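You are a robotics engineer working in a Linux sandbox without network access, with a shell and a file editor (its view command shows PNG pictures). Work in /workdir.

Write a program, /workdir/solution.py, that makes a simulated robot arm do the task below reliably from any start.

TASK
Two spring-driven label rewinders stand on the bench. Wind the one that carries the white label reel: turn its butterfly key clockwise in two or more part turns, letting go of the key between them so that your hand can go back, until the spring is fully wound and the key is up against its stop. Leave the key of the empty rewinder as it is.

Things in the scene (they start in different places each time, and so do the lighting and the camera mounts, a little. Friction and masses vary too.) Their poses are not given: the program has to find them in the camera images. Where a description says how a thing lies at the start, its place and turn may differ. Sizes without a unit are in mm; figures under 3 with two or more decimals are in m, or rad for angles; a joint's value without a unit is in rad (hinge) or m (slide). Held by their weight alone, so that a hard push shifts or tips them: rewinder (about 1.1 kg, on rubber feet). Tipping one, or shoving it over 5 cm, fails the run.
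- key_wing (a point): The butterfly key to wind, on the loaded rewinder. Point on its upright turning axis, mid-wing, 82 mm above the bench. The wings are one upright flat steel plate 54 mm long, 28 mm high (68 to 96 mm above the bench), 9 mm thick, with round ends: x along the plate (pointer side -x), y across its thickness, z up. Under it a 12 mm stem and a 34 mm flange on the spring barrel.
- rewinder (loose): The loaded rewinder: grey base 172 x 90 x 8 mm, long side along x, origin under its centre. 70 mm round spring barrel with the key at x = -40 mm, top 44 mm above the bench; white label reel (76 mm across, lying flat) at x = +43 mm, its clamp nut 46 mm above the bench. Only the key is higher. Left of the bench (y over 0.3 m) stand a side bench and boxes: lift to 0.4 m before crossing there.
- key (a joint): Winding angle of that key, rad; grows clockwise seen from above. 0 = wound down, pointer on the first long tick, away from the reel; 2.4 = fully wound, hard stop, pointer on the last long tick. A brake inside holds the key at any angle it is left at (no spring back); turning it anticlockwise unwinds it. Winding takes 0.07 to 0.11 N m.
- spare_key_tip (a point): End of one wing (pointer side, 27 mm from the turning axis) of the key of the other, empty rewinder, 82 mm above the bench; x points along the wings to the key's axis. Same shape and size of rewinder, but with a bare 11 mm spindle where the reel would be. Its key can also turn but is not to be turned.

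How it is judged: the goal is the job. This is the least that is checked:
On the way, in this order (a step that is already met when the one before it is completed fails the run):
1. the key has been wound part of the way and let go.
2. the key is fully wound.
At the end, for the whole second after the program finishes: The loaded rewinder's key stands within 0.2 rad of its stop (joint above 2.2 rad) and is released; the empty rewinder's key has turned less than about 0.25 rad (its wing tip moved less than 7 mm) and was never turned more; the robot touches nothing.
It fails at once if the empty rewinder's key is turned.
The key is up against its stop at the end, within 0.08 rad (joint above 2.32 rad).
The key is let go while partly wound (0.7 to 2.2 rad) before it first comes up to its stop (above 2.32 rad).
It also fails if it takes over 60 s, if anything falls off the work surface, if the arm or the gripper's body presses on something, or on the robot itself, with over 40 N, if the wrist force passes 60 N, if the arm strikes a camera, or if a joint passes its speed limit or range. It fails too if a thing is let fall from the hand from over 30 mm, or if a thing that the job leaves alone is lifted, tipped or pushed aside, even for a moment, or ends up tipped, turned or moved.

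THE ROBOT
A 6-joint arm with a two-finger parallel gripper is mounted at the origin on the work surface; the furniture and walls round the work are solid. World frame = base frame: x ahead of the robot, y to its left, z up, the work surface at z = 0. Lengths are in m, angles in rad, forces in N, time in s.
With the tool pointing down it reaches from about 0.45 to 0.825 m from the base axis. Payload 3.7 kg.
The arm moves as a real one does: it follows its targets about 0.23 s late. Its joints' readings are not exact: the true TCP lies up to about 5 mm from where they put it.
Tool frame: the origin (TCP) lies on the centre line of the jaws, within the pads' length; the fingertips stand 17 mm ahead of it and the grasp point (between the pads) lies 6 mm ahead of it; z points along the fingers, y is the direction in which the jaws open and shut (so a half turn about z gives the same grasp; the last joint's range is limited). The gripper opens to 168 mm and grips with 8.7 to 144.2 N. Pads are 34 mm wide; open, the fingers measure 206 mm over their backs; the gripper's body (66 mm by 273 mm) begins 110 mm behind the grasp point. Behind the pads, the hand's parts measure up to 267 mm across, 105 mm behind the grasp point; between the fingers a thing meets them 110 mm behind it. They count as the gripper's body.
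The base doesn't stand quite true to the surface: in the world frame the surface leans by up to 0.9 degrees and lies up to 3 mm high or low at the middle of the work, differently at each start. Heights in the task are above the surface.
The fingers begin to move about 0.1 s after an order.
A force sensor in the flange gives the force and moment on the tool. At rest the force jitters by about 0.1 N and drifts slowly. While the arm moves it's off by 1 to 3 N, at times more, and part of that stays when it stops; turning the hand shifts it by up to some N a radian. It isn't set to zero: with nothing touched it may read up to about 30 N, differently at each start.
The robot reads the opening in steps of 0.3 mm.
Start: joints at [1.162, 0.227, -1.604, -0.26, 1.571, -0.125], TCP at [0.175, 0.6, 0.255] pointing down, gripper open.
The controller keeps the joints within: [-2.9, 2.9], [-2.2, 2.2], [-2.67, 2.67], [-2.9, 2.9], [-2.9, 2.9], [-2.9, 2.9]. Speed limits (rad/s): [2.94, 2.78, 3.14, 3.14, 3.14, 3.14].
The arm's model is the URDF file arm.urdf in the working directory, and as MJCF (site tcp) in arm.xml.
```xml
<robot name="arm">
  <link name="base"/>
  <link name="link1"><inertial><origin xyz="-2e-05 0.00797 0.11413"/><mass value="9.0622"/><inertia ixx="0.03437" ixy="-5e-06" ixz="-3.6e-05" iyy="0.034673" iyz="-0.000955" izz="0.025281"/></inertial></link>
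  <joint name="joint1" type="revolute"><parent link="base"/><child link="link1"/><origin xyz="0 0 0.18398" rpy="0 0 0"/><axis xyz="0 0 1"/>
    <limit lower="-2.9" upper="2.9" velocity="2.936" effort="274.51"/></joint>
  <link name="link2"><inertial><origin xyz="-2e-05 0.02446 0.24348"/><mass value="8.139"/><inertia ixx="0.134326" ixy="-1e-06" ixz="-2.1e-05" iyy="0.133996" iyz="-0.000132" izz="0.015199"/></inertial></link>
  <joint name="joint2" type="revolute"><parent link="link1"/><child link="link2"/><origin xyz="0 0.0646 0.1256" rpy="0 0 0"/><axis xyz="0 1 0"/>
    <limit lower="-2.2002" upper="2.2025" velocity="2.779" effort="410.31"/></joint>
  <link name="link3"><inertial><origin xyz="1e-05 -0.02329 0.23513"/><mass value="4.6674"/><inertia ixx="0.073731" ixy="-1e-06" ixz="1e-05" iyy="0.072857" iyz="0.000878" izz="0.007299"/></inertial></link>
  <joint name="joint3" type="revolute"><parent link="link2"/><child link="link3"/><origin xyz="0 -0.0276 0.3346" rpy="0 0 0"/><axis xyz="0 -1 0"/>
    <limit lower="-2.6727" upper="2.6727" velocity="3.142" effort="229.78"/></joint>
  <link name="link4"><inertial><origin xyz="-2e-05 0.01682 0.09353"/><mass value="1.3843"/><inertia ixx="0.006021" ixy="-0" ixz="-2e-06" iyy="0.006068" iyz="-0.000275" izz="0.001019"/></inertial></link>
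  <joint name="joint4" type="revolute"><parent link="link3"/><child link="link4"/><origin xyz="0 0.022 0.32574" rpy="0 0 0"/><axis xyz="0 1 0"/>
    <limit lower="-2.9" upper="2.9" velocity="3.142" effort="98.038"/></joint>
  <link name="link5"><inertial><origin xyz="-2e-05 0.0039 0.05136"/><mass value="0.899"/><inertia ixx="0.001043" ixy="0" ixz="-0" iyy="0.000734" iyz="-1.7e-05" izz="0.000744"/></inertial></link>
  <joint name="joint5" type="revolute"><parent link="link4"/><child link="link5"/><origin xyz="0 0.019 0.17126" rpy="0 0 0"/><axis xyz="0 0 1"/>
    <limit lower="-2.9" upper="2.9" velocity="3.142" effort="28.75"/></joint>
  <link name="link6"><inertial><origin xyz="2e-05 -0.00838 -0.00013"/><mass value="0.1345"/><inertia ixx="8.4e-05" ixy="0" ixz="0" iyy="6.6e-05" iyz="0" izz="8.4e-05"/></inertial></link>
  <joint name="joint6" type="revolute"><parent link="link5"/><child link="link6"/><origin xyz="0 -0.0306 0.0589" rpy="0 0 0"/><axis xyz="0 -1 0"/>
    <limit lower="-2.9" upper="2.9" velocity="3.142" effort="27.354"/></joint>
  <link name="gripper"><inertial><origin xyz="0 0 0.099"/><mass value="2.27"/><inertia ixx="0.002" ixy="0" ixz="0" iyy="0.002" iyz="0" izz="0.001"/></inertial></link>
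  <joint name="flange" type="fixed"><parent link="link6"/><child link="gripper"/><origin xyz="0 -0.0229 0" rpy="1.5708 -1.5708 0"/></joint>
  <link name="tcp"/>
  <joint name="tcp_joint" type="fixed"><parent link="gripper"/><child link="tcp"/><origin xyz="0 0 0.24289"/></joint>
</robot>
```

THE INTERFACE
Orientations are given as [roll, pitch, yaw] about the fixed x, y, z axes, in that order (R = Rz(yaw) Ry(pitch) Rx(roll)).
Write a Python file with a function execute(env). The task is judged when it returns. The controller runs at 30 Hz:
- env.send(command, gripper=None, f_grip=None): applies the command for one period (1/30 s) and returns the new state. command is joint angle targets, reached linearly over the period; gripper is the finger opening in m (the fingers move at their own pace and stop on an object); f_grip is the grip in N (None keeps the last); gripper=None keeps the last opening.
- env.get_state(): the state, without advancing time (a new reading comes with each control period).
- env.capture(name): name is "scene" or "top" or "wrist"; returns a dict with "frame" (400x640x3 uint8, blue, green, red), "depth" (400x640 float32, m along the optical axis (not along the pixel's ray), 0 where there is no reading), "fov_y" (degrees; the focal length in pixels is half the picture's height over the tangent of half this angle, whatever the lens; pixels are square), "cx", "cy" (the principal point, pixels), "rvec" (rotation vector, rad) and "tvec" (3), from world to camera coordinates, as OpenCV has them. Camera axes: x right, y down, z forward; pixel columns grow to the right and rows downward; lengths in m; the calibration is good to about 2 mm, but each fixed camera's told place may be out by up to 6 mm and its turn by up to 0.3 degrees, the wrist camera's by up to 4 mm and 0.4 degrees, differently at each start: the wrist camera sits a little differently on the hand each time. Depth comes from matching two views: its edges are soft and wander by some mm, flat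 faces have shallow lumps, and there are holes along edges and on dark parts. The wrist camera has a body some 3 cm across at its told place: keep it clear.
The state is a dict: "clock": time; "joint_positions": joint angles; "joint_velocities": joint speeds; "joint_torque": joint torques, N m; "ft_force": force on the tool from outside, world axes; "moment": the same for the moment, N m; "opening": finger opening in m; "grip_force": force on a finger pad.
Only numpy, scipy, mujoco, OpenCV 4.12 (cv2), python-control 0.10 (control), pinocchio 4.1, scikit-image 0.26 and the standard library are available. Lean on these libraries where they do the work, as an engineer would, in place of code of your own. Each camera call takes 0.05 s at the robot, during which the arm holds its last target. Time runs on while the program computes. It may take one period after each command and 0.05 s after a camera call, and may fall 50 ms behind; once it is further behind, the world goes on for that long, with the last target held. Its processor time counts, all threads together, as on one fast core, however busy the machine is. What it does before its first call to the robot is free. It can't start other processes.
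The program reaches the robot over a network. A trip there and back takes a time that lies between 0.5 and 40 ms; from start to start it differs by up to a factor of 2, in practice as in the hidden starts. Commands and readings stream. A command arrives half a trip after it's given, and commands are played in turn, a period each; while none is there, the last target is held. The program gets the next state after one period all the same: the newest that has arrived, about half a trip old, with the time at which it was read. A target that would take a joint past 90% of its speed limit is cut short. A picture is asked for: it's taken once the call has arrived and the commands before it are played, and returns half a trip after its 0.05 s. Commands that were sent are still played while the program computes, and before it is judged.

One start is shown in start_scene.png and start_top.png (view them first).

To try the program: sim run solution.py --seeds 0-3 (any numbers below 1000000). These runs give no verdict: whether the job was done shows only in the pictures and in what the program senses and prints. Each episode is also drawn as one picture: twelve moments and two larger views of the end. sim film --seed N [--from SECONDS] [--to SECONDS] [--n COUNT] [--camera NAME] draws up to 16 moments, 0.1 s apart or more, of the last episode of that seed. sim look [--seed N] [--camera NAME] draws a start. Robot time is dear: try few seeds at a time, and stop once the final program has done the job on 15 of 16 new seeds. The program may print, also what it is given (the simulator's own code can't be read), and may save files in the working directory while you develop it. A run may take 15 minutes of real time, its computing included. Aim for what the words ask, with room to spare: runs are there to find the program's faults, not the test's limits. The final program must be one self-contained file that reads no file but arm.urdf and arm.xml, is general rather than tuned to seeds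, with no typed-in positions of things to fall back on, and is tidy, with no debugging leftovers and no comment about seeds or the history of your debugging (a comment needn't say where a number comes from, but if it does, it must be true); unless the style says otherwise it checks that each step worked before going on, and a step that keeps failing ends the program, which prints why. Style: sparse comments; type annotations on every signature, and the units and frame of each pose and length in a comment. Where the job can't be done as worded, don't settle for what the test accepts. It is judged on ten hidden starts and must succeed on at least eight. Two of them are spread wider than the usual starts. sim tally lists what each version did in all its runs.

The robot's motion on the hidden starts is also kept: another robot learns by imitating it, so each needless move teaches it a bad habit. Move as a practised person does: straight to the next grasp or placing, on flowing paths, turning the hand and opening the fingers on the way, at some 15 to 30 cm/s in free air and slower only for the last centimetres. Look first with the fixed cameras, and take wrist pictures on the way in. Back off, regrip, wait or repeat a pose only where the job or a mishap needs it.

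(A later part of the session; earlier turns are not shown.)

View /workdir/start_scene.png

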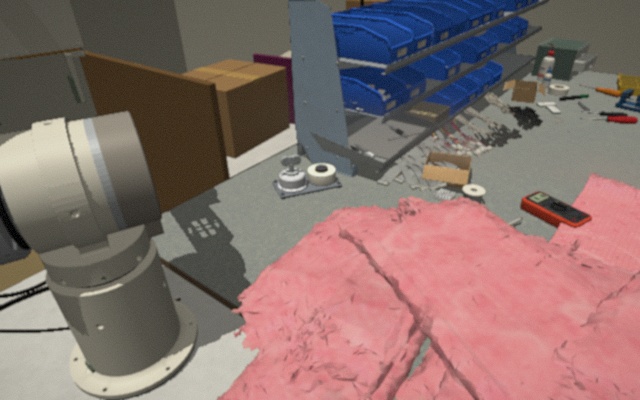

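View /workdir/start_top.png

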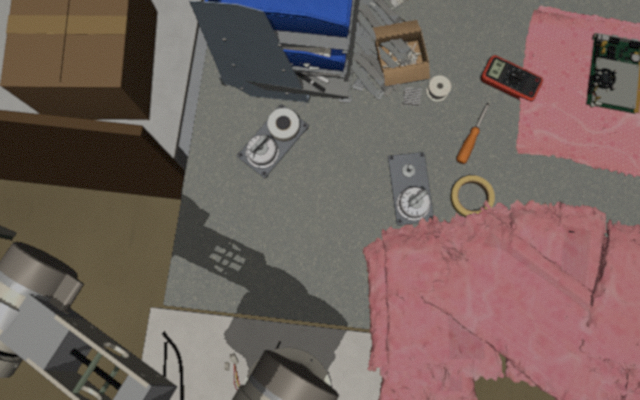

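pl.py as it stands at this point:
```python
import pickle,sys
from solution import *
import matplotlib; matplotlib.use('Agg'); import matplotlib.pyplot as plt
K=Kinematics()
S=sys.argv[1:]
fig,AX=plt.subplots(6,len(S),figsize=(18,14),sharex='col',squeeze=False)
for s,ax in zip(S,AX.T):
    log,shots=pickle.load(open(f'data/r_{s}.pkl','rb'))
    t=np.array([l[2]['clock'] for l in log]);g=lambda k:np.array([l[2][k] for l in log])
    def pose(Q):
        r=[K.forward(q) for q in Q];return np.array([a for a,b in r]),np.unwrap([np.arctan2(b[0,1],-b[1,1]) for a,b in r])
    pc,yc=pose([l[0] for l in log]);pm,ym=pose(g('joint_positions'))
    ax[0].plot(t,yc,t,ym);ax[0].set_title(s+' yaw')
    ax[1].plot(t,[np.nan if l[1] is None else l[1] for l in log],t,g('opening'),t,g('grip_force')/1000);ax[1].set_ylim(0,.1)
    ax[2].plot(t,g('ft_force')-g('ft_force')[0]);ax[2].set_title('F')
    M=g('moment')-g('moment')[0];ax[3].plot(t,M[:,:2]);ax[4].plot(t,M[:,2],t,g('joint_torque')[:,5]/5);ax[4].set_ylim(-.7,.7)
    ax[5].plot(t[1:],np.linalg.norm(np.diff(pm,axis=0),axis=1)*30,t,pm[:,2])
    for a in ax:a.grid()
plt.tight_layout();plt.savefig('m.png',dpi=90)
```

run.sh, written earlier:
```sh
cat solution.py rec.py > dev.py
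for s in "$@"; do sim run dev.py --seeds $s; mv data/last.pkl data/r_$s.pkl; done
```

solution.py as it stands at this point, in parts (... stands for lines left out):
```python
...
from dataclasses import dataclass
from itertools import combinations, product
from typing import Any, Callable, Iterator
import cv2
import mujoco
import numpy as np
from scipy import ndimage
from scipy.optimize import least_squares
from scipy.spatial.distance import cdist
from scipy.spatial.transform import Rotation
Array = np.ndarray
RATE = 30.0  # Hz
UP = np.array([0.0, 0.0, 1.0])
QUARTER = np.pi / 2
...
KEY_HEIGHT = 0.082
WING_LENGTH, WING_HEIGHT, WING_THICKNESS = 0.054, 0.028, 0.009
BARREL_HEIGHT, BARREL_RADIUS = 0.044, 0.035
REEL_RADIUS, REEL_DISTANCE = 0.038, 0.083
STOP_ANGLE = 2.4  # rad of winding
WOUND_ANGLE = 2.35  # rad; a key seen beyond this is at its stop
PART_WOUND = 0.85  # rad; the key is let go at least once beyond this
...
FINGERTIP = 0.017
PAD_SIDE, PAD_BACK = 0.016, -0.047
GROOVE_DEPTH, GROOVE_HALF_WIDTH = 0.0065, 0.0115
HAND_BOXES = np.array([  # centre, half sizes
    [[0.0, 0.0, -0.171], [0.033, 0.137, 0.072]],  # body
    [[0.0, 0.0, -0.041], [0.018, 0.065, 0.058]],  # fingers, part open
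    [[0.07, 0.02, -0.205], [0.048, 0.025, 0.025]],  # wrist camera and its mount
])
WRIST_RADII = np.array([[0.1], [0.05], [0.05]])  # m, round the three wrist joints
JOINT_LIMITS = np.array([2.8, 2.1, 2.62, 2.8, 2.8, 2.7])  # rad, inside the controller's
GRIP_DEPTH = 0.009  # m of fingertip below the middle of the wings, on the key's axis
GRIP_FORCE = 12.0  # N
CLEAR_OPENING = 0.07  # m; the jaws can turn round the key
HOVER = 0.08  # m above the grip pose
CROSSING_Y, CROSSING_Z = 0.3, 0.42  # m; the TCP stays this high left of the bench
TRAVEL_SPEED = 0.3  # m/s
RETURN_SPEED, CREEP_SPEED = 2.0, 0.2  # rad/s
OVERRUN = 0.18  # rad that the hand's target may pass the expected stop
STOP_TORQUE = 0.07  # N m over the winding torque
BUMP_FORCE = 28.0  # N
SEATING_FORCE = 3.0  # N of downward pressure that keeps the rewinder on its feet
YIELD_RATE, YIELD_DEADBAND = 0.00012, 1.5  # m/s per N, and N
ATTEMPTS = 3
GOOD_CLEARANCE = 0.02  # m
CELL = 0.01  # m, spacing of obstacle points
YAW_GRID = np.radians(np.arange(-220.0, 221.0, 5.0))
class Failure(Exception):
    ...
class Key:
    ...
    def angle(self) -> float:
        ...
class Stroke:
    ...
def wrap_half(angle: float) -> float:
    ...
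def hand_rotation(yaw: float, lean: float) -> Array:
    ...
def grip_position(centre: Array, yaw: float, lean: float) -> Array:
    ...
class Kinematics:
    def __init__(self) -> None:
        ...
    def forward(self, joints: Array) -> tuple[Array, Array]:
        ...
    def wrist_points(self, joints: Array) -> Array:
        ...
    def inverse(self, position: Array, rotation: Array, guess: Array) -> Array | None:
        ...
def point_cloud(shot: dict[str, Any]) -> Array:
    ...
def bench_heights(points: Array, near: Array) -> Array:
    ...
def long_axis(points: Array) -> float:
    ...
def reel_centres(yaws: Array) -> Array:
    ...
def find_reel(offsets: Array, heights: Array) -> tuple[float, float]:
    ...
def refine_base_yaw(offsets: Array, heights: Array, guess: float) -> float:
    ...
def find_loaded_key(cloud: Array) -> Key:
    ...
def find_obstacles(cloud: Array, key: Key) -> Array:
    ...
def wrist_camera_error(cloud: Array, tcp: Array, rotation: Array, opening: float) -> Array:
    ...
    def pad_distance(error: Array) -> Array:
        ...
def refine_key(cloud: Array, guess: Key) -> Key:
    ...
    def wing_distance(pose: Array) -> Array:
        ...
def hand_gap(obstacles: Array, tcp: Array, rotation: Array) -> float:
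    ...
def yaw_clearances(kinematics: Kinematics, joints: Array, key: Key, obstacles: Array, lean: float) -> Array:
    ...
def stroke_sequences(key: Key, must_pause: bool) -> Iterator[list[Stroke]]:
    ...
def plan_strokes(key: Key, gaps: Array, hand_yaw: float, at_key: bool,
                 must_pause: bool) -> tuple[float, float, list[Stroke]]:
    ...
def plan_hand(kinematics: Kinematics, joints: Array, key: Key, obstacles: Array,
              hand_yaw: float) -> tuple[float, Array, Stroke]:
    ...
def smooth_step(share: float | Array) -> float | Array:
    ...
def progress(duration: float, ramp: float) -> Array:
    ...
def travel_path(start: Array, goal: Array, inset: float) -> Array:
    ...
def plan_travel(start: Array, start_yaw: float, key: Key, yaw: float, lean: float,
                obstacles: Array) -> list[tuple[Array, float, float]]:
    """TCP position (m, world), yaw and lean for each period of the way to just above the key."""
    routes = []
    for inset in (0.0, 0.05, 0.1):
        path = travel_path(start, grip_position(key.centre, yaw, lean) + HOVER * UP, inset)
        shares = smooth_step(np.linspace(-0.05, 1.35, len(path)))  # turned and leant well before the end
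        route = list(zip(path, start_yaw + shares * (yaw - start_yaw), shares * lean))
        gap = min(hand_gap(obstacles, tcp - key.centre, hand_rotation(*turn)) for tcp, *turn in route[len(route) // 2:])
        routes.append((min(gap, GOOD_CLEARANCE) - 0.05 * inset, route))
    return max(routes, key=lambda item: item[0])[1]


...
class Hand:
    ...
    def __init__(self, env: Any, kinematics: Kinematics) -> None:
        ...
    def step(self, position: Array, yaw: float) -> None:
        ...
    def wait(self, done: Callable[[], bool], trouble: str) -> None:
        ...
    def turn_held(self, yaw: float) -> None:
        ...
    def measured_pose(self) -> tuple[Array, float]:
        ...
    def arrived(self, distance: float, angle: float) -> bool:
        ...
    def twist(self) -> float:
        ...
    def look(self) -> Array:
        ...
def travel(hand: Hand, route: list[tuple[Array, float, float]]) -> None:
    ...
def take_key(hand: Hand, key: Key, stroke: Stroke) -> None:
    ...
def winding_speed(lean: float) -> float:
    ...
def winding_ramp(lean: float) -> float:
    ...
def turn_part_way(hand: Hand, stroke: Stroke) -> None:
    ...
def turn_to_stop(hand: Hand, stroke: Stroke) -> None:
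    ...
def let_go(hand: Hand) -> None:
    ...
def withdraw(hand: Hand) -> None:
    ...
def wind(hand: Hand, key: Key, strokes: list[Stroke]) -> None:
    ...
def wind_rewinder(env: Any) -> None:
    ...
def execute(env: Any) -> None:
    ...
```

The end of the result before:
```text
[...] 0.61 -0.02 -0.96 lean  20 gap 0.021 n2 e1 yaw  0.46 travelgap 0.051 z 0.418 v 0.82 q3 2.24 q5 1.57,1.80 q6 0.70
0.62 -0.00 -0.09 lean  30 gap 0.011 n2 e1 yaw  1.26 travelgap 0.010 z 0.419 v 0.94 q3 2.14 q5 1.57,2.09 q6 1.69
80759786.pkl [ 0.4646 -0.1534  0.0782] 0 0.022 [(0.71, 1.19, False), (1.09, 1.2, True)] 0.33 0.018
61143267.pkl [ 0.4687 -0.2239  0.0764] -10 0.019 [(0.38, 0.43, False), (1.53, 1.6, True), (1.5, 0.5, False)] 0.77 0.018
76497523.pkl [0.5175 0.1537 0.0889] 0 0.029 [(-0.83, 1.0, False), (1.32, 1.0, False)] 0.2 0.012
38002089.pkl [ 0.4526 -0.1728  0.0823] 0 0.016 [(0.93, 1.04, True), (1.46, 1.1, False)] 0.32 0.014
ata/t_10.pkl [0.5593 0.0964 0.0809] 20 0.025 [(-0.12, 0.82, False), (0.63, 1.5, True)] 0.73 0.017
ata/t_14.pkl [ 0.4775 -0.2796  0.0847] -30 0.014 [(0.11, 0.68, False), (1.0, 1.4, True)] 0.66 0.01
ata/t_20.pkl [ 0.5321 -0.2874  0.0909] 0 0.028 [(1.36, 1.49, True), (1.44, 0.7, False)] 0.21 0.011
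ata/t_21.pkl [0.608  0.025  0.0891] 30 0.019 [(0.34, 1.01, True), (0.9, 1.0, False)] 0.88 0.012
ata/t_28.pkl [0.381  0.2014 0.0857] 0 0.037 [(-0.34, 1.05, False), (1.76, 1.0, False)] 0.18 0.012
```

```bash
cd /workdir; python - <<'E'
s=open('solution.py').read()
a="""        gap = min(hand_gap(obstacles, tcp - key.centre, hand_rotation(*turn)) for tcp, *turn in route[len(route) // 2:])
"""
assert a in s
s=s.replace(a,"""        arrival = route[-len(route) // 3:]
        gap = min(hand_gap(obstacles, tcp - key.centre, hand_rotation(*turn)) for tcp, *turn in arrival)
""")
open('solution.py','w').write(s)
E
bash run.sh 10 11 25 30; python pl.py 10 11 25 30; cat solution.py
```

View /workdir/m.png

```text
seed 10: ran (13.68 s, 0.57 s of it while the program computed)
  peaks (forces smoothed over 0.04 s; joint_speed as a share of its limit): {'wrist_N': 20.67, 'joint_speed': 0.66}
  printed:
      lean 20 first -0.12
      key [557.9  99.7  82.6] base -0.030 (was -0.040) angle 0.046
      gap 0.025 [(-0.08, 0.85, False), (0.64, 1.5, True)]
    Winding from 0.05 rad in 2 strokes.
      held 0.0088
      held 0.0534
      stop felt at 0.057, target 0.100 past
      key [558.3  99.6  82.5] base -0.035 (was -0.030) angle 2.413
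    The key is at its stop: seen at 2.41 rad.
seed 10 drawn, picture: /workdir/pics/film_21_10.png
1 run
seed 11: ran (13.11 s, 0.33 s of it while the program computed)
  peaks (forces smoothed over 0.04 s; joint_speed as a share of its limit): {'wrist_N': 6.59, 'joint_speed': 0.65}
  printed:
      lean 0 first -0.81
      key [525.5 131.   78. ] base -0.588 (was -0.618) angle 0.298
      gap 0.017 [(-0.89, 1.0, False), (1.25, 1.1, False)]
    Winding from 0.30 rad in 2 strokes.
      held 0.0088
      held 0.0092
      stop felt at 0.021, target 0.066 past
      key [525.6 131.2  78.1] base -0.603 (was -0.588) angle 2.393
    The key is at its stop: seen at 2.39 rad.
seed 11 drawn, picture: /workdir/pics/film_22_11.png
1 run
seed 25: ran (13.1 s, 0.12 s of it while the program computed)
  peaks (forces smoothed over 0.04 s; joint_speed as a share of its limit): {'wrist_N': 14.33, 'joint_speed': 0.65}
  printed:
      lean 0 first 0.09
      key [512.9  97.2  80.9] base 0.175 (was 0.165) angle 0.124
      gap 0.038 [(0.05, 1.18, False), (2.02, 1.1, False)]
    Winding from 0.12 rad in 2 strokes.
      held 0.0088
      held 0.0092
      stop felt at 0.028, target 0.072 past
      key [512.3  97.5  80.7] base 0.160 (was 0.175) angle 2.399
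    The key is at its stop: seen at 2.40 rad.
seed 25 drawn, picture: /workdir/pics/film_23_25.png
1 run
seed 30: ran (12.77 s, 0.27 s of it while the program computed)
  peaks (forces smoothed over 0.04 s; joint_speed as a share of its limit): {'wrist_N': 15.26, 'joint_speed': 0.65}
  printed:
      lean 0 first 0.04
      key [385.6 201.4  78. ] base 0.269 (was 0.294) angle 0.325
      gap 0.037 [(-0.06, 1.08, False), (2.01, 1.0, False)]
    Winding from 0.32 rad in 2 strokes.
      held 0.0088
      held 0.0088
      stop felt at 0.029, target 0.073 past
      key [384.9 202.4  78. ] base 0.249 (was 0.269) angle 2.378
    The key is at its stop: seen at 2.38 rad.
seed 30 drawn, picture: /workdir/pics/film_24_30.png
1 run
"""Wind the loaded label rewinder's key up to its stop in part turns.

Lengths are in m, angles in rad and poses in the world (base) frame unless a comment says otherwise.
"""
from dataclasses import dataclass
from itertools import combinations, product
from typing import Any, Callable, Iterator

import cv2
import mujoco
import numpy as np
from scipy import ndimage
from scipy.optimize import least_squares
from scipy.spatial.distance import cdist
from scipy.spatial.transform import Rotation

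Array = np.ndarray
RATE = 30.0  # Hz
UP = np.array([0.0, 0.0, 1.0])
QUARTER = np.pi / 2

# Rewinder; heights are m above the bench, sizes in m.
KEY_HEIGHT = 0.082
WING_LENGTH, WING_HEIGHT, WING_THICKNESS = 0.054, 0.028, 0.009
BARREL_HEIGHT, BARREL_RADIUS = 0.044, 0.035
REEL_RADIUS, REEL_DISTANCE = 0.038, 0.083
STOP_ANGLE = 2.4  # rad of winding
WOUND_ANGLE = 2.35  # rad; a key seen beyond this is at its stop
PART_WOUND = 0.85  # rad; the key is let go at least once beyond this

# Hand; m in the tool frame.
FINGERTIP = 0.017
PAD_SIDE, PAD_BACK = 0.016, -0.047
GROOVE_DEPTH, GROOVE_HALF_WIDTH = 0.0065, 0.0115
HAND_BOXES = np.array([  # centre, half sizes
    [[0.0, 0.0, -0.171], [0.033, 0.137, 0.072]],  # body
    [[0.0, 0.0, -0.041], [0.018, 0.065, 0.058]],  # fingers, part open
    [[0.07, 0.02, -0.205], [0.048, 0.025, 0.025]],  # wrist camera and its mount
])
WRIST_RADII = np.array([[0.1], [0.05], [0.05]])  # m, round the three wrist joints
JOINT_LIMITS = np.array([2.8, 2.1, 2.62, 2.8, 2.8, 2.7])  # rad, inside the controller's

GRIP_DEPTH = 0.009  # m of fingertip below the middle of the wings, on the key's axis
GRIP_FORCE = 12.0  # N
CLEAR_OPENING = 0.07  # m; the jaws can turn round the key
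HOVER = 0.08  # m above the grip pose
CROSSING_Y, CROSSING_Z = 0.3, 0.42  # m; the TCP stays this high left of the bench
TRAVEL_SPEED = 0.3  # m/s
RETURN_SPEED, CREEP_SPEED = 2.0, 0.2  # rad/s
OVERRUN = 0.18  # rad that the hand's target may pass the expected stop
STOP_TORQUE = 0.07  # N m over the winding torque
BUMP_FORCE = 28.0  # N
SEATING_FORCE = 3.0  # N of downward pressure that keeps the rewinder on its feet
YIELD_RATE, YIELD_DEADBAND = 0.00012, 1.5  # m/s per N, and N
ATTEMPTS = 3
GOOD_CLEARANCE = 0.02  # m
CELL = 0.01  # m, spacing of obstacle points
YAW_GRID = np.radians(np.arange(-220.0, 221.0, 5.0))


class Failure(Exception):
    """A step that could not be done."""


@dataclass(frozen=True)
class Key:
    centre: Array  # m, world: on the turning axis, mid-wing
    heading: float  # rad, world yaw of the wing plate (modulo pi)
    base_yaw: float  # rad, world yaw of the line from the key to the reel

    @property
    def angle(self) -> float:
        """Winding angle, rad."""
        return STOP_ANGLE / 2 + wrap_half(self.base_yaw - self.heading - STOP_ANGLE / 2)


@dataclass(frozen=True)
class Stroke:
    yaw: float  # rad, world yaw of the hand as it takes the key
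    turn: float  # rad, clockwise
    on_ends: bool  # held by the wings' ends and not by their faces


def wrap_half(angle: float) -> float:
    return (angle + QUARTER) % np.pi - QUARTER


def hand_rotation(yaw: float, lean: float) -> Array:
    """Tool to world: fingers down, swung about the jaw axis toward tool x by lean."""
    return Rotation.from_euler("ZXY", [yaw, np.pi, lean]).as_matrix()


def grip_position(centre: Array, yaw: float, lean: float) -> Array:
    """TCP position (m, world) for holding a key whose centre is given (m, world)."""
    return centre + (GRIP_DEPTH * np.cos(lean) - FINGERTIP) * hand_rotation(yaw, lean)[:, 2]


class Kinematics:
    def __init__(self) -> None:
        self.model = mujoco.MjModel.from_xml_path("arm.xml")
        self.data = mujoco.MjData(self.model)

    def forward(self, joints: Array) -> tuple[Array, Array]:
        """TCP position (m, world) and tool-to-world rotation."""
        self.data.qpos[:] = joints
        mujoco.mj_kinematics(self.model, self.data)
        return self.data.site_xpos[0].copy(), self.data.site_xmat[0].reshape(3, 3).copy()

    def wrist_points(self, joints: Array) -> Array:
        """Origins of the three wrist joints (m, world)."""
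        self.forward(joints)
        return np.array([self.data.body(name).xpos for name in ("link4", "link5", "link6")])

    def inverse(self, position: Array, rotation: Array, guess: Array) -> Array | None:
        """Joint angles near the guess for a TCP pose (m, world), whatever the joint limits."""
        joints = guess.copy()
        jacobian = np.zeros((6, 6))
        for _ in range(40):
            at, turned = self.forward(joints)
            error = np.concatenate([position - at, cv2.Rodrigues(rotation @ turned.T)[0].ravel()])
            if np.abs(error).max() < 2e-5:
                return joints
            mujoco.mj_comPos(self.model, self.data)
            mujoco.mj_jacSite(self.model, self.data, jacobian[:3], jacobian[3:], 0)
            step = np.linalg.solve(jacobian.T @ jacobian + 1e-6 * np.eye(6), jacobian.T @ error)
            joints += step * min(1.0, 0.3 / np.abs(step).max())
        return None


# ---------------------------------------------------------------- perception

def point_cloud(shot: dict[str, Any]) -> Array:
    """A point (m, world) for each pixel; NaN where there is no reading."""
    depth = np.where(shot["depth"] > 0, shot["depth"], np.nan).astype(np.float32)
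    rows, columns = np.indices(depth.shape, dtype=np.float32)
    focal = float(depth.shape[0] / 2 / np.tan(np.radians(shot["fov_y"]) / 2))
    points = np.dstack([(columns - shot["cx"]) / focal * depth, (rows - shot["cy"]) / focal * depth, depth])
    rotation = cv2.Rodrigues(np.asarray(shot["rvec"], float))[0]
    return (points - np.float32(shot["tvec"])) @ np.float32(rotation)


def bench_heights(points: Array, near: Array) -> Array:
    """Heights (m) of points (m, world) above the bench, whose plane is fitted to those marked near."""
    bench = points[near & (np.abs(points[..., 2]) < 0.03)][::5]
    if len(bench) < 100:
        raise Failure("the bench is not in view")
    design = np.column_stack([bench[:, :2], np.ones(len(bench))])
    plane = np.array([0.0, 0.0, np.median(bench[:, 2])])
    for band in (0.012, 0.008, 0.005, 0.004):
        close = np.abs(design @ plane - bench[:, 2]) < band
        plane = np.linalg.lstsq(design[close], bench[close, 2], rcond=None)[0]
    return points[..., 2] - points[..., :2] @ plane[:2] - plane[2]


def long_axis(points: Array) -> float:
    """World yaw of the direction in which points (m, world) spread most."""
    along = np.linalg.eigh(np.cov(points[:, :2].T))[1][:, 1]
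    return float(np.arctan2(along[1], along[0]))


def reel_centres(yaws: Array) -> Array:
    """The reel's place relative to the key (m, world x and y) for each world yaw of the base."""
    return REEL_DISTANCE * np.column_stack([np.cos(yaws), np.sin(yaws)])


def find_reel(offsets: Array, heights: Array) -> tuple[float, float]:
    """World yaw from a key to its reel, and how well a reel fits there (about 1 at best).

    offsets are the points' places relative to the key (m, world x and y), heights m above the bench.
    """
    radii = np.linalg.norm(offsets, axis=1)
    around = (radii > BARREL_RADIUS + 0.006) & (radii < REEL_DISTANCE + REEL_RADIUS + 0.02)
    offsets, raised = offsets[around], (heights[around] > 0.024) & (heights[around] < 0.058)
    yaws = np.radians(np.arange(-180.0, 180.0, 4.0))
    distances = cdist(reel_centres(yaws), offsets)
    disc = distances < REEL_RADIUS - 0.004
    rim = (distances > REEL_RADIUS + 0.004) & (distances < REEL_RADIUS + 0.014)
    scores = (disc & raised).sum(1) / (disc.sum(1) + 10) - (rim & raised).sum(1) / (rim.sum(1) + 10)
    return float(yaws[np.argmax(scores)]), float(scores.max())


def refine_base_yaw(offsets: Array, heights: Array, guess: float) -> float:
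    """World yaw from the key to the reel by the reel's edge; the guess if too little of that shows.

    offsets and heights are as in find_reel.
    """
    yaws = guess + np.linspace(-0.2, 0.2, 81)
    centres = reel_centres(yaws)
    near = np.abs(np.linalg.norm(offsets - reel_centres(np.array([guess])), axis=1) - REEL_RADIUS) < 0.017
    near &= np.linalg.norm(offsets, axis=1) > BARREL_RADIUS + 0.008
    reel = cdist(centres, offsets[near & (heights > 0.031) & (heights < 0.05)]) - REEL_RADIUS
    floor = REEL_RADIUS - cdist(centres, offsets[near & (heights < 0.018)])
    misplaced = np.clip(np.hstack([reel, floor]) / 0.004 + 0.5, 0, 1).sum(1)
    best = int(np.argmin(misplaced))
    if min(misplaced[0], misplaced[-1]) < 1.5 * misplaced[best] + 30:
        return guess
    return float(yaws[best])


def find_loaded_key(cloud: Array) -> Key:
    """The key that has a reel beside it, from the top camera's cloud (m, world)."""
    reach = np.linalg.norm(cloud[..., :2], axis=2)
    workspace = (reach > 0.3) & (reach < 0.85) & (cloud[..., 0] > 0.2)
    heights = bench_heights(cloud, workspace & (np.abs(cloud[..., 1]) < CROSSING_Y))
    blobs = workspace & (heights > KEY_HEIGHT - WING_HEIGHT / 2) & (heights < 0.115)
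    labels, _ = ndimage.label(blobs, np.ones((3, 3)))
    sizes = np.bincount(labels.ravel())
    points, levels = cloud[workspace], heights[workspace]
    found = []
    for label in np.flatnonzero((sizes > 25) & (sizes < 300)):
        wing = cloud[labels == label]
        centre = wing.mean(0)
        offsets = points[:, :2] - centre[:2]
        radii = np.linalg.norm(offsets, axis=1)
        barrel = (radii < BARREL_RADIUS - 0.005) & (levels < KEY_HEIGHT - WING_HEIGHT / 2)
        if barrel.sum() < 100 or np.mean(np.abs(levels[barrel] - BARREL_HEIGHT) < 0.012) < 0.6:
            continue
        centre[2] += KEY_HEIGHT - heights[labels == label].mean()
        base_yaw, score = find_reel(offsets, levels)
        base_yaw = refine_base_yaw(offsets, levels, base_yaw)
        found.append((score, Key(centre.astype(float), long_axis(wing), base_yaw)))
    score, key = max(found, key=lambda item: item[0], default=(0.0, None))
    if score < 0.5:
        raise Failure("no rewinder with a reel is in view")
    return key


def find_obstacles(cloud: Array, key: Key) -> Array:
    """Points (m, relative to the key's centre, world axes) of tall things within reach of the hand and wrist."""
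    steady = np.abs(cloud[..., 2] - cv2.medianBlur(np.nan_to_num(cloud[..., 2]), 3)) < 0.01
    points = cloud[steady] - key.centre
    radii = np.linalg.norm(points[:, :2], axis=1)
    robot = np.linalg.norm(cloud[steady][:, :2], axis=1) < 0.2
    points = points[(radii > 0.045) & (radii < 0.44) & (points[:, 2] > 0.0) & (points[:, 2] < 0.4) & ~robot]
    _, cell, counts = np.unique(np.floor(points / CELL) @ [1, 100, 10000], return_inverse=True, return_counts=True)
    surface = (np.column_stack([np.bincount(cell, column) for column in points.T]) / counts[:, None])[counts > 1]

    # Whatever is seen from above is taken to be solid all the way down.
    rows, columns = (np.floor(surface[:, :2] / CELL).astype(int) + 50).T
    tops = np.zeros((100, 100))
    np.maximum.at(tops, (rows, columns), surface[:, 2])
    highest = surface[:, 2] == tops[rows, columns]
    floors = ndimage.minimum_filter(tops, 3)[rows, columns]
    walls = [surface[highest & (surface[:, 2] - drop > floors)] - drop * UP for drop in np.arange(0.02, 0.4, 0.02)]
    return np.vstack([surface, *walls]).astype(np.float32)


def wrist_camera_error(cloud: Array, tcp: Array, rotation: Array, opening: float) -> Array:
    """How far (m, tool frame) the wrist camera sees the finger pads from where they are."""
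    points = (cloud[::2, ::2].reshape(-1, 3) - tcp) @ rotation
    behind_face = np.abs(points[:, 1]) - opening / 2
    points = points[(np.abs(points[:, 0]) < 0.022) & (np.abs(behind_face - 0.001) < 0.007)
                    & (points[:, 2] > PAD_BACK - 0.008) & (points[:, 2] < 0.005)]
    if len(points) < 200:
        raise Failure("the wrist camera does not see the fingers")

    def pad_distance(error: Array) -> Array:
        x, y, z = (points - error).T
        groove = GROOVE_DEPTH * np.clip(1 - np.abs(x) / GROOVE_HALF_WIDTH, 0, 1)
        return np.max([opening / 2 + groove - np.abs(y), x - PAD_SIDE, PAD_BACK - z], axis=0)

    rough = least_squares(pad_distance, np.zeros(3), loss="soft_l1", f_scale=0.001, x_scale=0.001).x
    return least_squares(pad_distance, rough, loss="cauchy", f_scale=0.0005, x_scale=0.001).x


def refine_key(cloud: Array, guess: Key) -> Key:
    """Fit the wing plate and the reel to a wrist camera cloud (m, world)."""
< truncated lines 324-352 >
...05))


def yaw_clearances(kinematics: Kinematics, joints: Array, key: Key, obstacles: Array, lean: float) -> Array:
    """Gap (m) between robot and obstacles when holding the key at each yaw of YAW_GRID; -1 if out of reach."""
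    gaps = np.full(len(YAW_GRID), -1.0)
    middle = len(YAW_GRID) // 2
    facing_key = np.array([np.arctan2(key.centre[1], key.centre[0]), *joints[1:5], 0.0])
    for indices in (range(middle, len(YAW_GRID)), range(middle - 1, -1, -1)):
        guess = facing_key
        for index in indices:
            rotation = hand_rotation(YAW_GRID[index], lean)
            tcp = grip_position(key.centre, YAW_GRID[index], lean)
            solved = kinematics.inverse(tcp, rotation, guess)
            if solved is None:
                continue
            guess = solved
            if np.any(np.abs(solved) > JOINT_LIMITS) or abs(solved[4]) < 0.4:
                continue
            wrist = cdist(kinematics.wrist_points(solved) - key.centre, obstacles) - WRIST_RADII
            gaps[index] = wrist.min(initial=hand_gap(obstacles, tcp - key.centre, rotation))
    return gaps


def stroke_sequences(key: Key, must_pause: bool) -> Iterator[list[Stroke]]:
    """Ways to wind the key, with the hand going back a half or a quarter turn between strokes."""
    start = key.angle
    pauses = [angle for angle in np.arange(0.3, 2.01, 0.1).tolist() if angle > start + 0.15]
    splits = [split for count in (1, 2) for split in combinations(pauses, count)
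              if split[-1] > PART_WOUND and np.all(np.diff(split) > 0.25)]
    if not must_pause:
        splits.append(())
    for quarters, split, back in product(range(-5, 6), splits, (2, 1)):
        yield [Stroke(key.heading + (quarters + n * back) * QUARTER - (begin - start), end - begin,
                      (quarters + n * back) % 2 == 1)
               for n, (begin, end) in enumerate(zip((start, *split), (*split, STOP_ANGLE)))]


def plan_strokes(key: Key, gaps: Array, hand_yaw: float, at_key: bool,
                 must_pause: bool) -> tuple[float, float, list[Stroke]]:
    """Cost, least gap (m) and strokes of the best sequence: clear of things, short, even and by the faces."""
    grid, gaps = YAW_GRID.tolist(), gaps.tolist()
    best = (np.inf, -1.0, [])
    for strokes in stroke_sequences(key, must_pause):
        turns = [stroke.turn for stroke in strokes]
        swept = [yaw for stroke in strokes for yaw in (stroke.yaw, stroke.yaw - stroke.turn)] + [hand_yaw] * at_key
        low, high = (round((yaw - grid[0]) / (grid[1] - grid[0])) for yaw in (min(swept), max(swept)))
        if low < 0 or high >= len(grid):
            continue
        gap = min(gaps[low:high + 1])
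        cost = (6 * max(1 - gap / GOOD_CLEARANCE, 0) ** 2 + len(strokes) + 0.5 * sum(s.on_ends for s in strokes)
                + 0.2 * (max(turns) - min(turns)) + (1.0 if at_key else 0.1) * abs(strokes[0].yaw - hand_yaw))
        if cost < best[0]:
            best = (cost, gap, strokes)
    return best


def plan_hand(kinematics: Kinematics, joints: Array, key: Key, obstacles: Array,
              hand_yaw: float) -> tuple[float, Array, Stroke]:
    """Lean, its gaps (m) over YAW_GRID and the first stroke; the hand leans only where room is short."""
    options = []
    for lean in np.radians([0, 10, -10, 20, -20, 30, -30, 40, -40]):
        lean_cost = 2.0 * abs(lean)
        if options and min(option[0] for option in options) < 2.2 + lean_cost:
            break
        gaps = yaw_clearances(kinematics, joints, key, obstacles, lean)
        cost, gap, strokes = plan_strokes(key, gaps, hand_yaw, at_key=False, must_pause=True)
        options.append((cost + lean_cost, gap, lean, gaps, strokes))
    _, gap, lean, gaps, strokes = min(options, key=lambda option: option[0])
    if gap < 0:
        raise Failure("there is no room for the hand to turn the key")
    return lean, gaps, strokes[0]


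def smooth_step(share: float | Array) -> float | Array:
    share = np.clip(share, 0.0, 1.0)
    return share * share * (3 - 2 * share)


def progress(duration: float, ramp: float) -> Array:
    """Share of a move done at each control period; speed rises and falls over ramp (s)."""
    times = (np.arange(max(int(np.ceil(duration * RATE)), 2)) + 0.5) / RATE
    speed = smooth_step(times / ramp) * smooth_step((times[-1] + times[0] - times) / ramp)
    return np.cumsum(speed) / speed.sum()


def travel_path(start: Array, goal: Array, inset: float) -> Array:
    """TCP positions (m, world) for each control period: up, across the side bench's edge and down to goal.

    The path comes in to the goal from inset (m) nearer the robot.
    """
    entry = goal + 0.05 * UP - inset * np.append(goal[:2], 0) / np.linalg.norm(goal[:2])
    corners = [start]
    if start[1] > CROSSING_Y:
        share = min((start[1] - CROSSING_Y + 0.02) / (start[1] - entry[1]), 1.0)
        corners += [[*start[:2], CROSSING_Z], [*(start + share * (entry - start))[:2], CROSSING_Z]]
    corners = np.array([*corners, entry, goal])
    along = np.concatenate([[0], np.cumsum(np.linalg.norm(np.diff(corners, axis=0), axis=1))])
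    spacing, rounding, margin = 0.002, 15, 60
    samples = np.linspace(0, along[-1], int(along[-1] / spacing))
    line = np.column_stack([np.interp(samples, along, column) for column in corners.T])
    padded = np.pad(line, ((margin, margin), (0, 0)), mode="reflect", reflect_type="odd")
    curve = ndimage.gaussian_filter1d(padded, rounding, axis=0)[margin:-margin]
    along = np.concatenate([[0], np.cumsum(np.linalg.norm(np.diff(curve, axis=0), axis=1))])
    distances = along[-1] * progress(along[-1] / TRAVEL_SPEED + 0.45, 0.45)
    return np.column_stack([np.interp(distances, along, column) for column in curve.T])


def plan_travel(start: Array, start_yaw: float, key: Key, yaw: float, lean: float,
                obstacles: Array) -> list[tuple[Array, float, float]]:
    """TCP position (m, world), yaw and lean for each period of the way to just above the key."""
    routes = []
    for inset in (0.0, 0.05, 0.1):
        path = travel_path(start, grip_position(key.centre, yaw, lean) + HOVER * UP, inset)
        shares = smooth_step(np.linspace(-0.05, 1.35, len(path)))  # turned and leant well before the end
        route = list(zip(path, start_yaw + shares * (yaw - start_yaw), shares * lean))
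        arrival = route[-len(route) // 3:]
        gap = min(hand_gap(obstacles, tcp - key.centre, hand_rotation(*turn)) for tcp, *turn in arrival)
        routes.append((min(gap, GOOD_CLEARANCE) - 0.05 * inset, route))
    return max(routes, key=lambda item: item[0])[1]


# ---------------------------------------------------------------- motion

class Hand:
    """Streams hand poses: TCP position (m, world), with yaw and lean as in hand_rotation."""

    def __init__(self, env: Any, kinematics: Kinematics) -> None:
        self.env, self.kinematics = env, kinematics
        self.state = env.get_state()
        self.joints = np.array(self.state["joint_positions"], float)
        self.position, rotation = kinematics.forward(self.joints)
        self.yaw, self.lean = float(np.arctan2(rotation[1, 0], rotation[0, 0])), 0.0
        self.opening = float(self.state["opening"])  # m, as ordered
        self.camera_error = wrist_camera_error(  # m, tool frame
            point_cloud(env.capture("wrist")), self.position, rotation, self.opening)
        self.force = np.array(self.state["ft_force"], float)  # N, world, smoothed
        self.free_force: Array | None = None  # N, world, read with nothing touched; while set, a bump ends the move

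    def step(self, position: Array, yaw: float) -> None:
        joints = self.kinematics.inverse(position, hand_rotation(yaw, self.lean), self.joints)
        if joints is None:
            raise Failure("a pose is out of reach")
        self.joints, self.position, self.yaw = joints, position, yaw
        self.state = self.env.send(joints, gripper=self.opening, f_grip=GRIP_FORCE)
        self.force = (self.force + self.state["ft_force"]) / 2
        if self.free_force is not None and np.linalg.norm(self.force - self.free_force) > BUMP_FORCE:
            self.position, self.yaw = self.measured_pose()
            raise Failure("the hand bumped into something")

    def wait(self, done: Callable[[], bool], trouble: str) -> None:
        for _ in range(int(1.5 * RATE)):
            if done():
                return
            self.step(self.position, self.yaw)
        raise Failure(trouble)

    def turn_held(self, yaw: float) -> None:
        """Step to a yaw about the held key's axis, giving way to the force that the key puts on the hand."""
        load = self.force - self.free_force - SEATING_FORCE * UP
        excess = load * (1 - YIELD_DEADBAND / max(np.linalg.norm(load), YIELD_DEADBAND))
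        centre = self.position - grip_position(np.zeros(3), self.yaw, self.lean) + YIELD_RATE * excess / RATE
        self.step(grip_position(centre, yaw, self.lean), yaw)

    def measured_pose(self) -> tuple[Array, float]:
        """TCP position (m, world) and yaw by the joint readings."""
        position, rotation = self.kinematics.forward(self.state["joint_positions"])
        return position, self.yaw + wrap_half(np.arctan2(rotation[0, 1], -rotation[1, 1]) - self.yaw)

    def arrived(self, distance: float, angle: float) -> bool:
        """Whether the hand is within distance (m) and angle of its target."""
        position, yaw = self.measured_pose()
        return np.linalg.norm(position - self.position) < distance and abs(yaw - self.yaw) < angle

    def twist(self) -> float:
        """Anticlockwise moment (N m) about the fingers' axis, to which forces at the key add nothing."""
        return float(-self.state["moment"] @ self.kinematics.forward(self.state["joint_positions"])[1][:, 2])

    def look(self) -> Array:
        """Wrist camera cloud (m, world), corrected for the camera's mounting."""
        shift = hand_rotation(self.yaw, self.lean) @ self.camera_error
        return point_cloud(self.env.capture("wrist")) - np.float32(shift)


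def travel(hand: Hand, route: list[tuple[Array, float, float]]) -> None:
    hand.opening = CLEAR_OPENING
    for position, yaw, lean in route:
        hand.lean = lean
        hand.step(position, yaw)


def take_key(hand: Hand, key: Key, stroke: Stroke) -> None:
    """Bring the open jaws round the key, from above it or from the last stroke's end, and close them."""
    hand.free_force = hand.force
    start_yaw = hand.yaw
    offset = hand.position - grip_position(key.centre, start_yaw, hand.lean)
    duration = max(abs(stroke.yaw - start_yaw) / (RETURN_SPEED * np.cos(hand.lean) ** 2) + 0.35, 0.85)
    for share in progress(duration, 0.4):
        yaw = start_yaw + share * (stroke.yaw - start_yaw)
        remaining = offset * [1 - min(1.6 * share, 1), 1 - min(1.6 * share, 1), 1 - share]
        hand.step(grip_position(key.centre, yaw, hand.lean) + remaining, yaw)
    # The arm settles while the jaws close, and they have further to go to the faces than to the ends.
    tolerances = (0.0012, 0.03) if stroke.on_ends else (0.004, 0.3)
    hand.wait(lambda: hand.arrived(*tolerances), "the hand did not reach the key")
    hand.opening, hand.free_force = 0.0, hand.force
    hand.wait(lambda: hand.state["grip_force"] > 0.7 * GRIP_FORCE, "the jaws closed on nothing")
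    width = WING_LENGTH if stroke.on_ends else WING_THICKNESS
    if abs(hand.state["opening"] - width) > 0.004:
        raise Failure("the jaws do not sit on the key")


def winding_speed(lean: float) -> float:
    """rad/s; slower for a leaning hand, as the whole arm then swings round the key."""
    return 1.4 - 1.0 * abs(lean)


def winding_ramp(lean: float) -> float:
    """s taken to reach the winding speed."""
    return 0.3 + 0.5 * abs(lean)


def turn_part_way(hand: Hand, stroke: Stroke) -> None:
    ramp = winding_ramp(hand.lean)
    for share in progress(stroke.turn / winding_speed(hand.lean) + ramp, ramp):
        hand.turn_held(stroke.yaw - share * stroke.turn)
    hand.wait(lambda: hand.arrived(0.005, 0.05), "the key would not turn")


def turn_to_stop(hand: Hand, stroke: Stroke) -> None:
    """Turn, creeping over the last part, until the stop is felt."""
    stop_yaw = stroke.yaw - stroke.turn
    yaws, twists = [], []
    while hand.yaw > stop_yaw - OVERRUN:
        speed = min(winding_speed(hand.lean) * smooth_step((len(twists) + 1) / (winding_ramp(hand.lean) * RATE)),
                    CREEP_SPEED + 4.0 * max(hand.yaw - stop_yaw - 0.05, 0))
        hand.turn_held(hand.yaw - speed / RATE)
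        yaws.append(hand.measured_pose()[1])
        twists.append(hand.twist())
        if len(yaws) > 25 and yaws[-1] < stop_yaw + 0.1:
            drift = np.polyfit(yaws[-18:-5], twists[-18:-5], 1)  # the sensor's zero shifts as the hand turns
            if np.mean(twists[-2:] - np.polyval(drift, yaws[-2:])) > STOP_TORQUE:
                return


def let_go(hand: Hand) -> None:
    loose = min(hand.state["opening"] + 0.003, CLEAR_OPENING - 0.003)
    hand.opening = CLEAR_OPENING
    hand.wait(lambda: hand.state["opening"] > loose, "the jaws did not open")


def withdraw(hand: Hand) -> None:
    hand.free_force = None
    let_go(hand)
    start = hand.position
    for share in progress(0.7, 0.3):
        hand.step(start + share * HOVER * UP, hand.yaw)


def wind(hand: Hand, key: Key, strokes: list[Stroke]) -> None:
    for stroke in strokes[:-1]:
        take_key(hand, key, stroke)
        turn_part_way(hand, stroke)
        let_go(hand)
    take_key(hand, key, strokes[-1])
    turn_to_stop(hand, strokes[-1])


def wind_rewinder(env: Any) -> None:
    kinematics = Kinematics()
    cloud = point_cloud(env.capture("top"))
    hand = Hand(env, kinematics)
    key = find_loaded_key(cloud)
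    obstacles = find_obstacles(cloud, key)
    lean, gaps, first = plan_hand(kinematics, hand.joints, key, obstacles, hand.yaw)
    travel(hand, plan_travel(hand.position, hand.yaw, key, first.yaw, lean, obstacles))
    key = refine_key(hand.look(), key)
    for attempt in range(ATTEMPTS):
        must_pause = attempt == 0 or key.angle < PART_WOUND
        _, gap, strokes = plan_strokes(key, gaps, hand.yaw, at_key=True, must_pause=must_pause)
        if gap < 0:
            raise Failure("there is no room for the hand to turn the key")
        print(f"Winding from {key.angle:.2f} rad in {len(strokes)} strokes.")
        try:
            wind(hand, key, strokes)
        except Failure as mishap:
            print(f"Backing off: {mishap}.")
        withdraw(hand)
        key = refine_key(hand.look(), key)
        if key.angle > WOUND_ANGLE:
            print(f"The key is at its stop: seen at {key.angle:.2f} rad.")
            return
    raise Failure(f"the key stands at only {key.angle:.2f} rad after {ATTEMPTS} attempts")


def execute(env: Any) -> None:
    try:
        wind_rewinder(env)
    except Failure as failure:
        print(f"Stopped: {failure}.")
```

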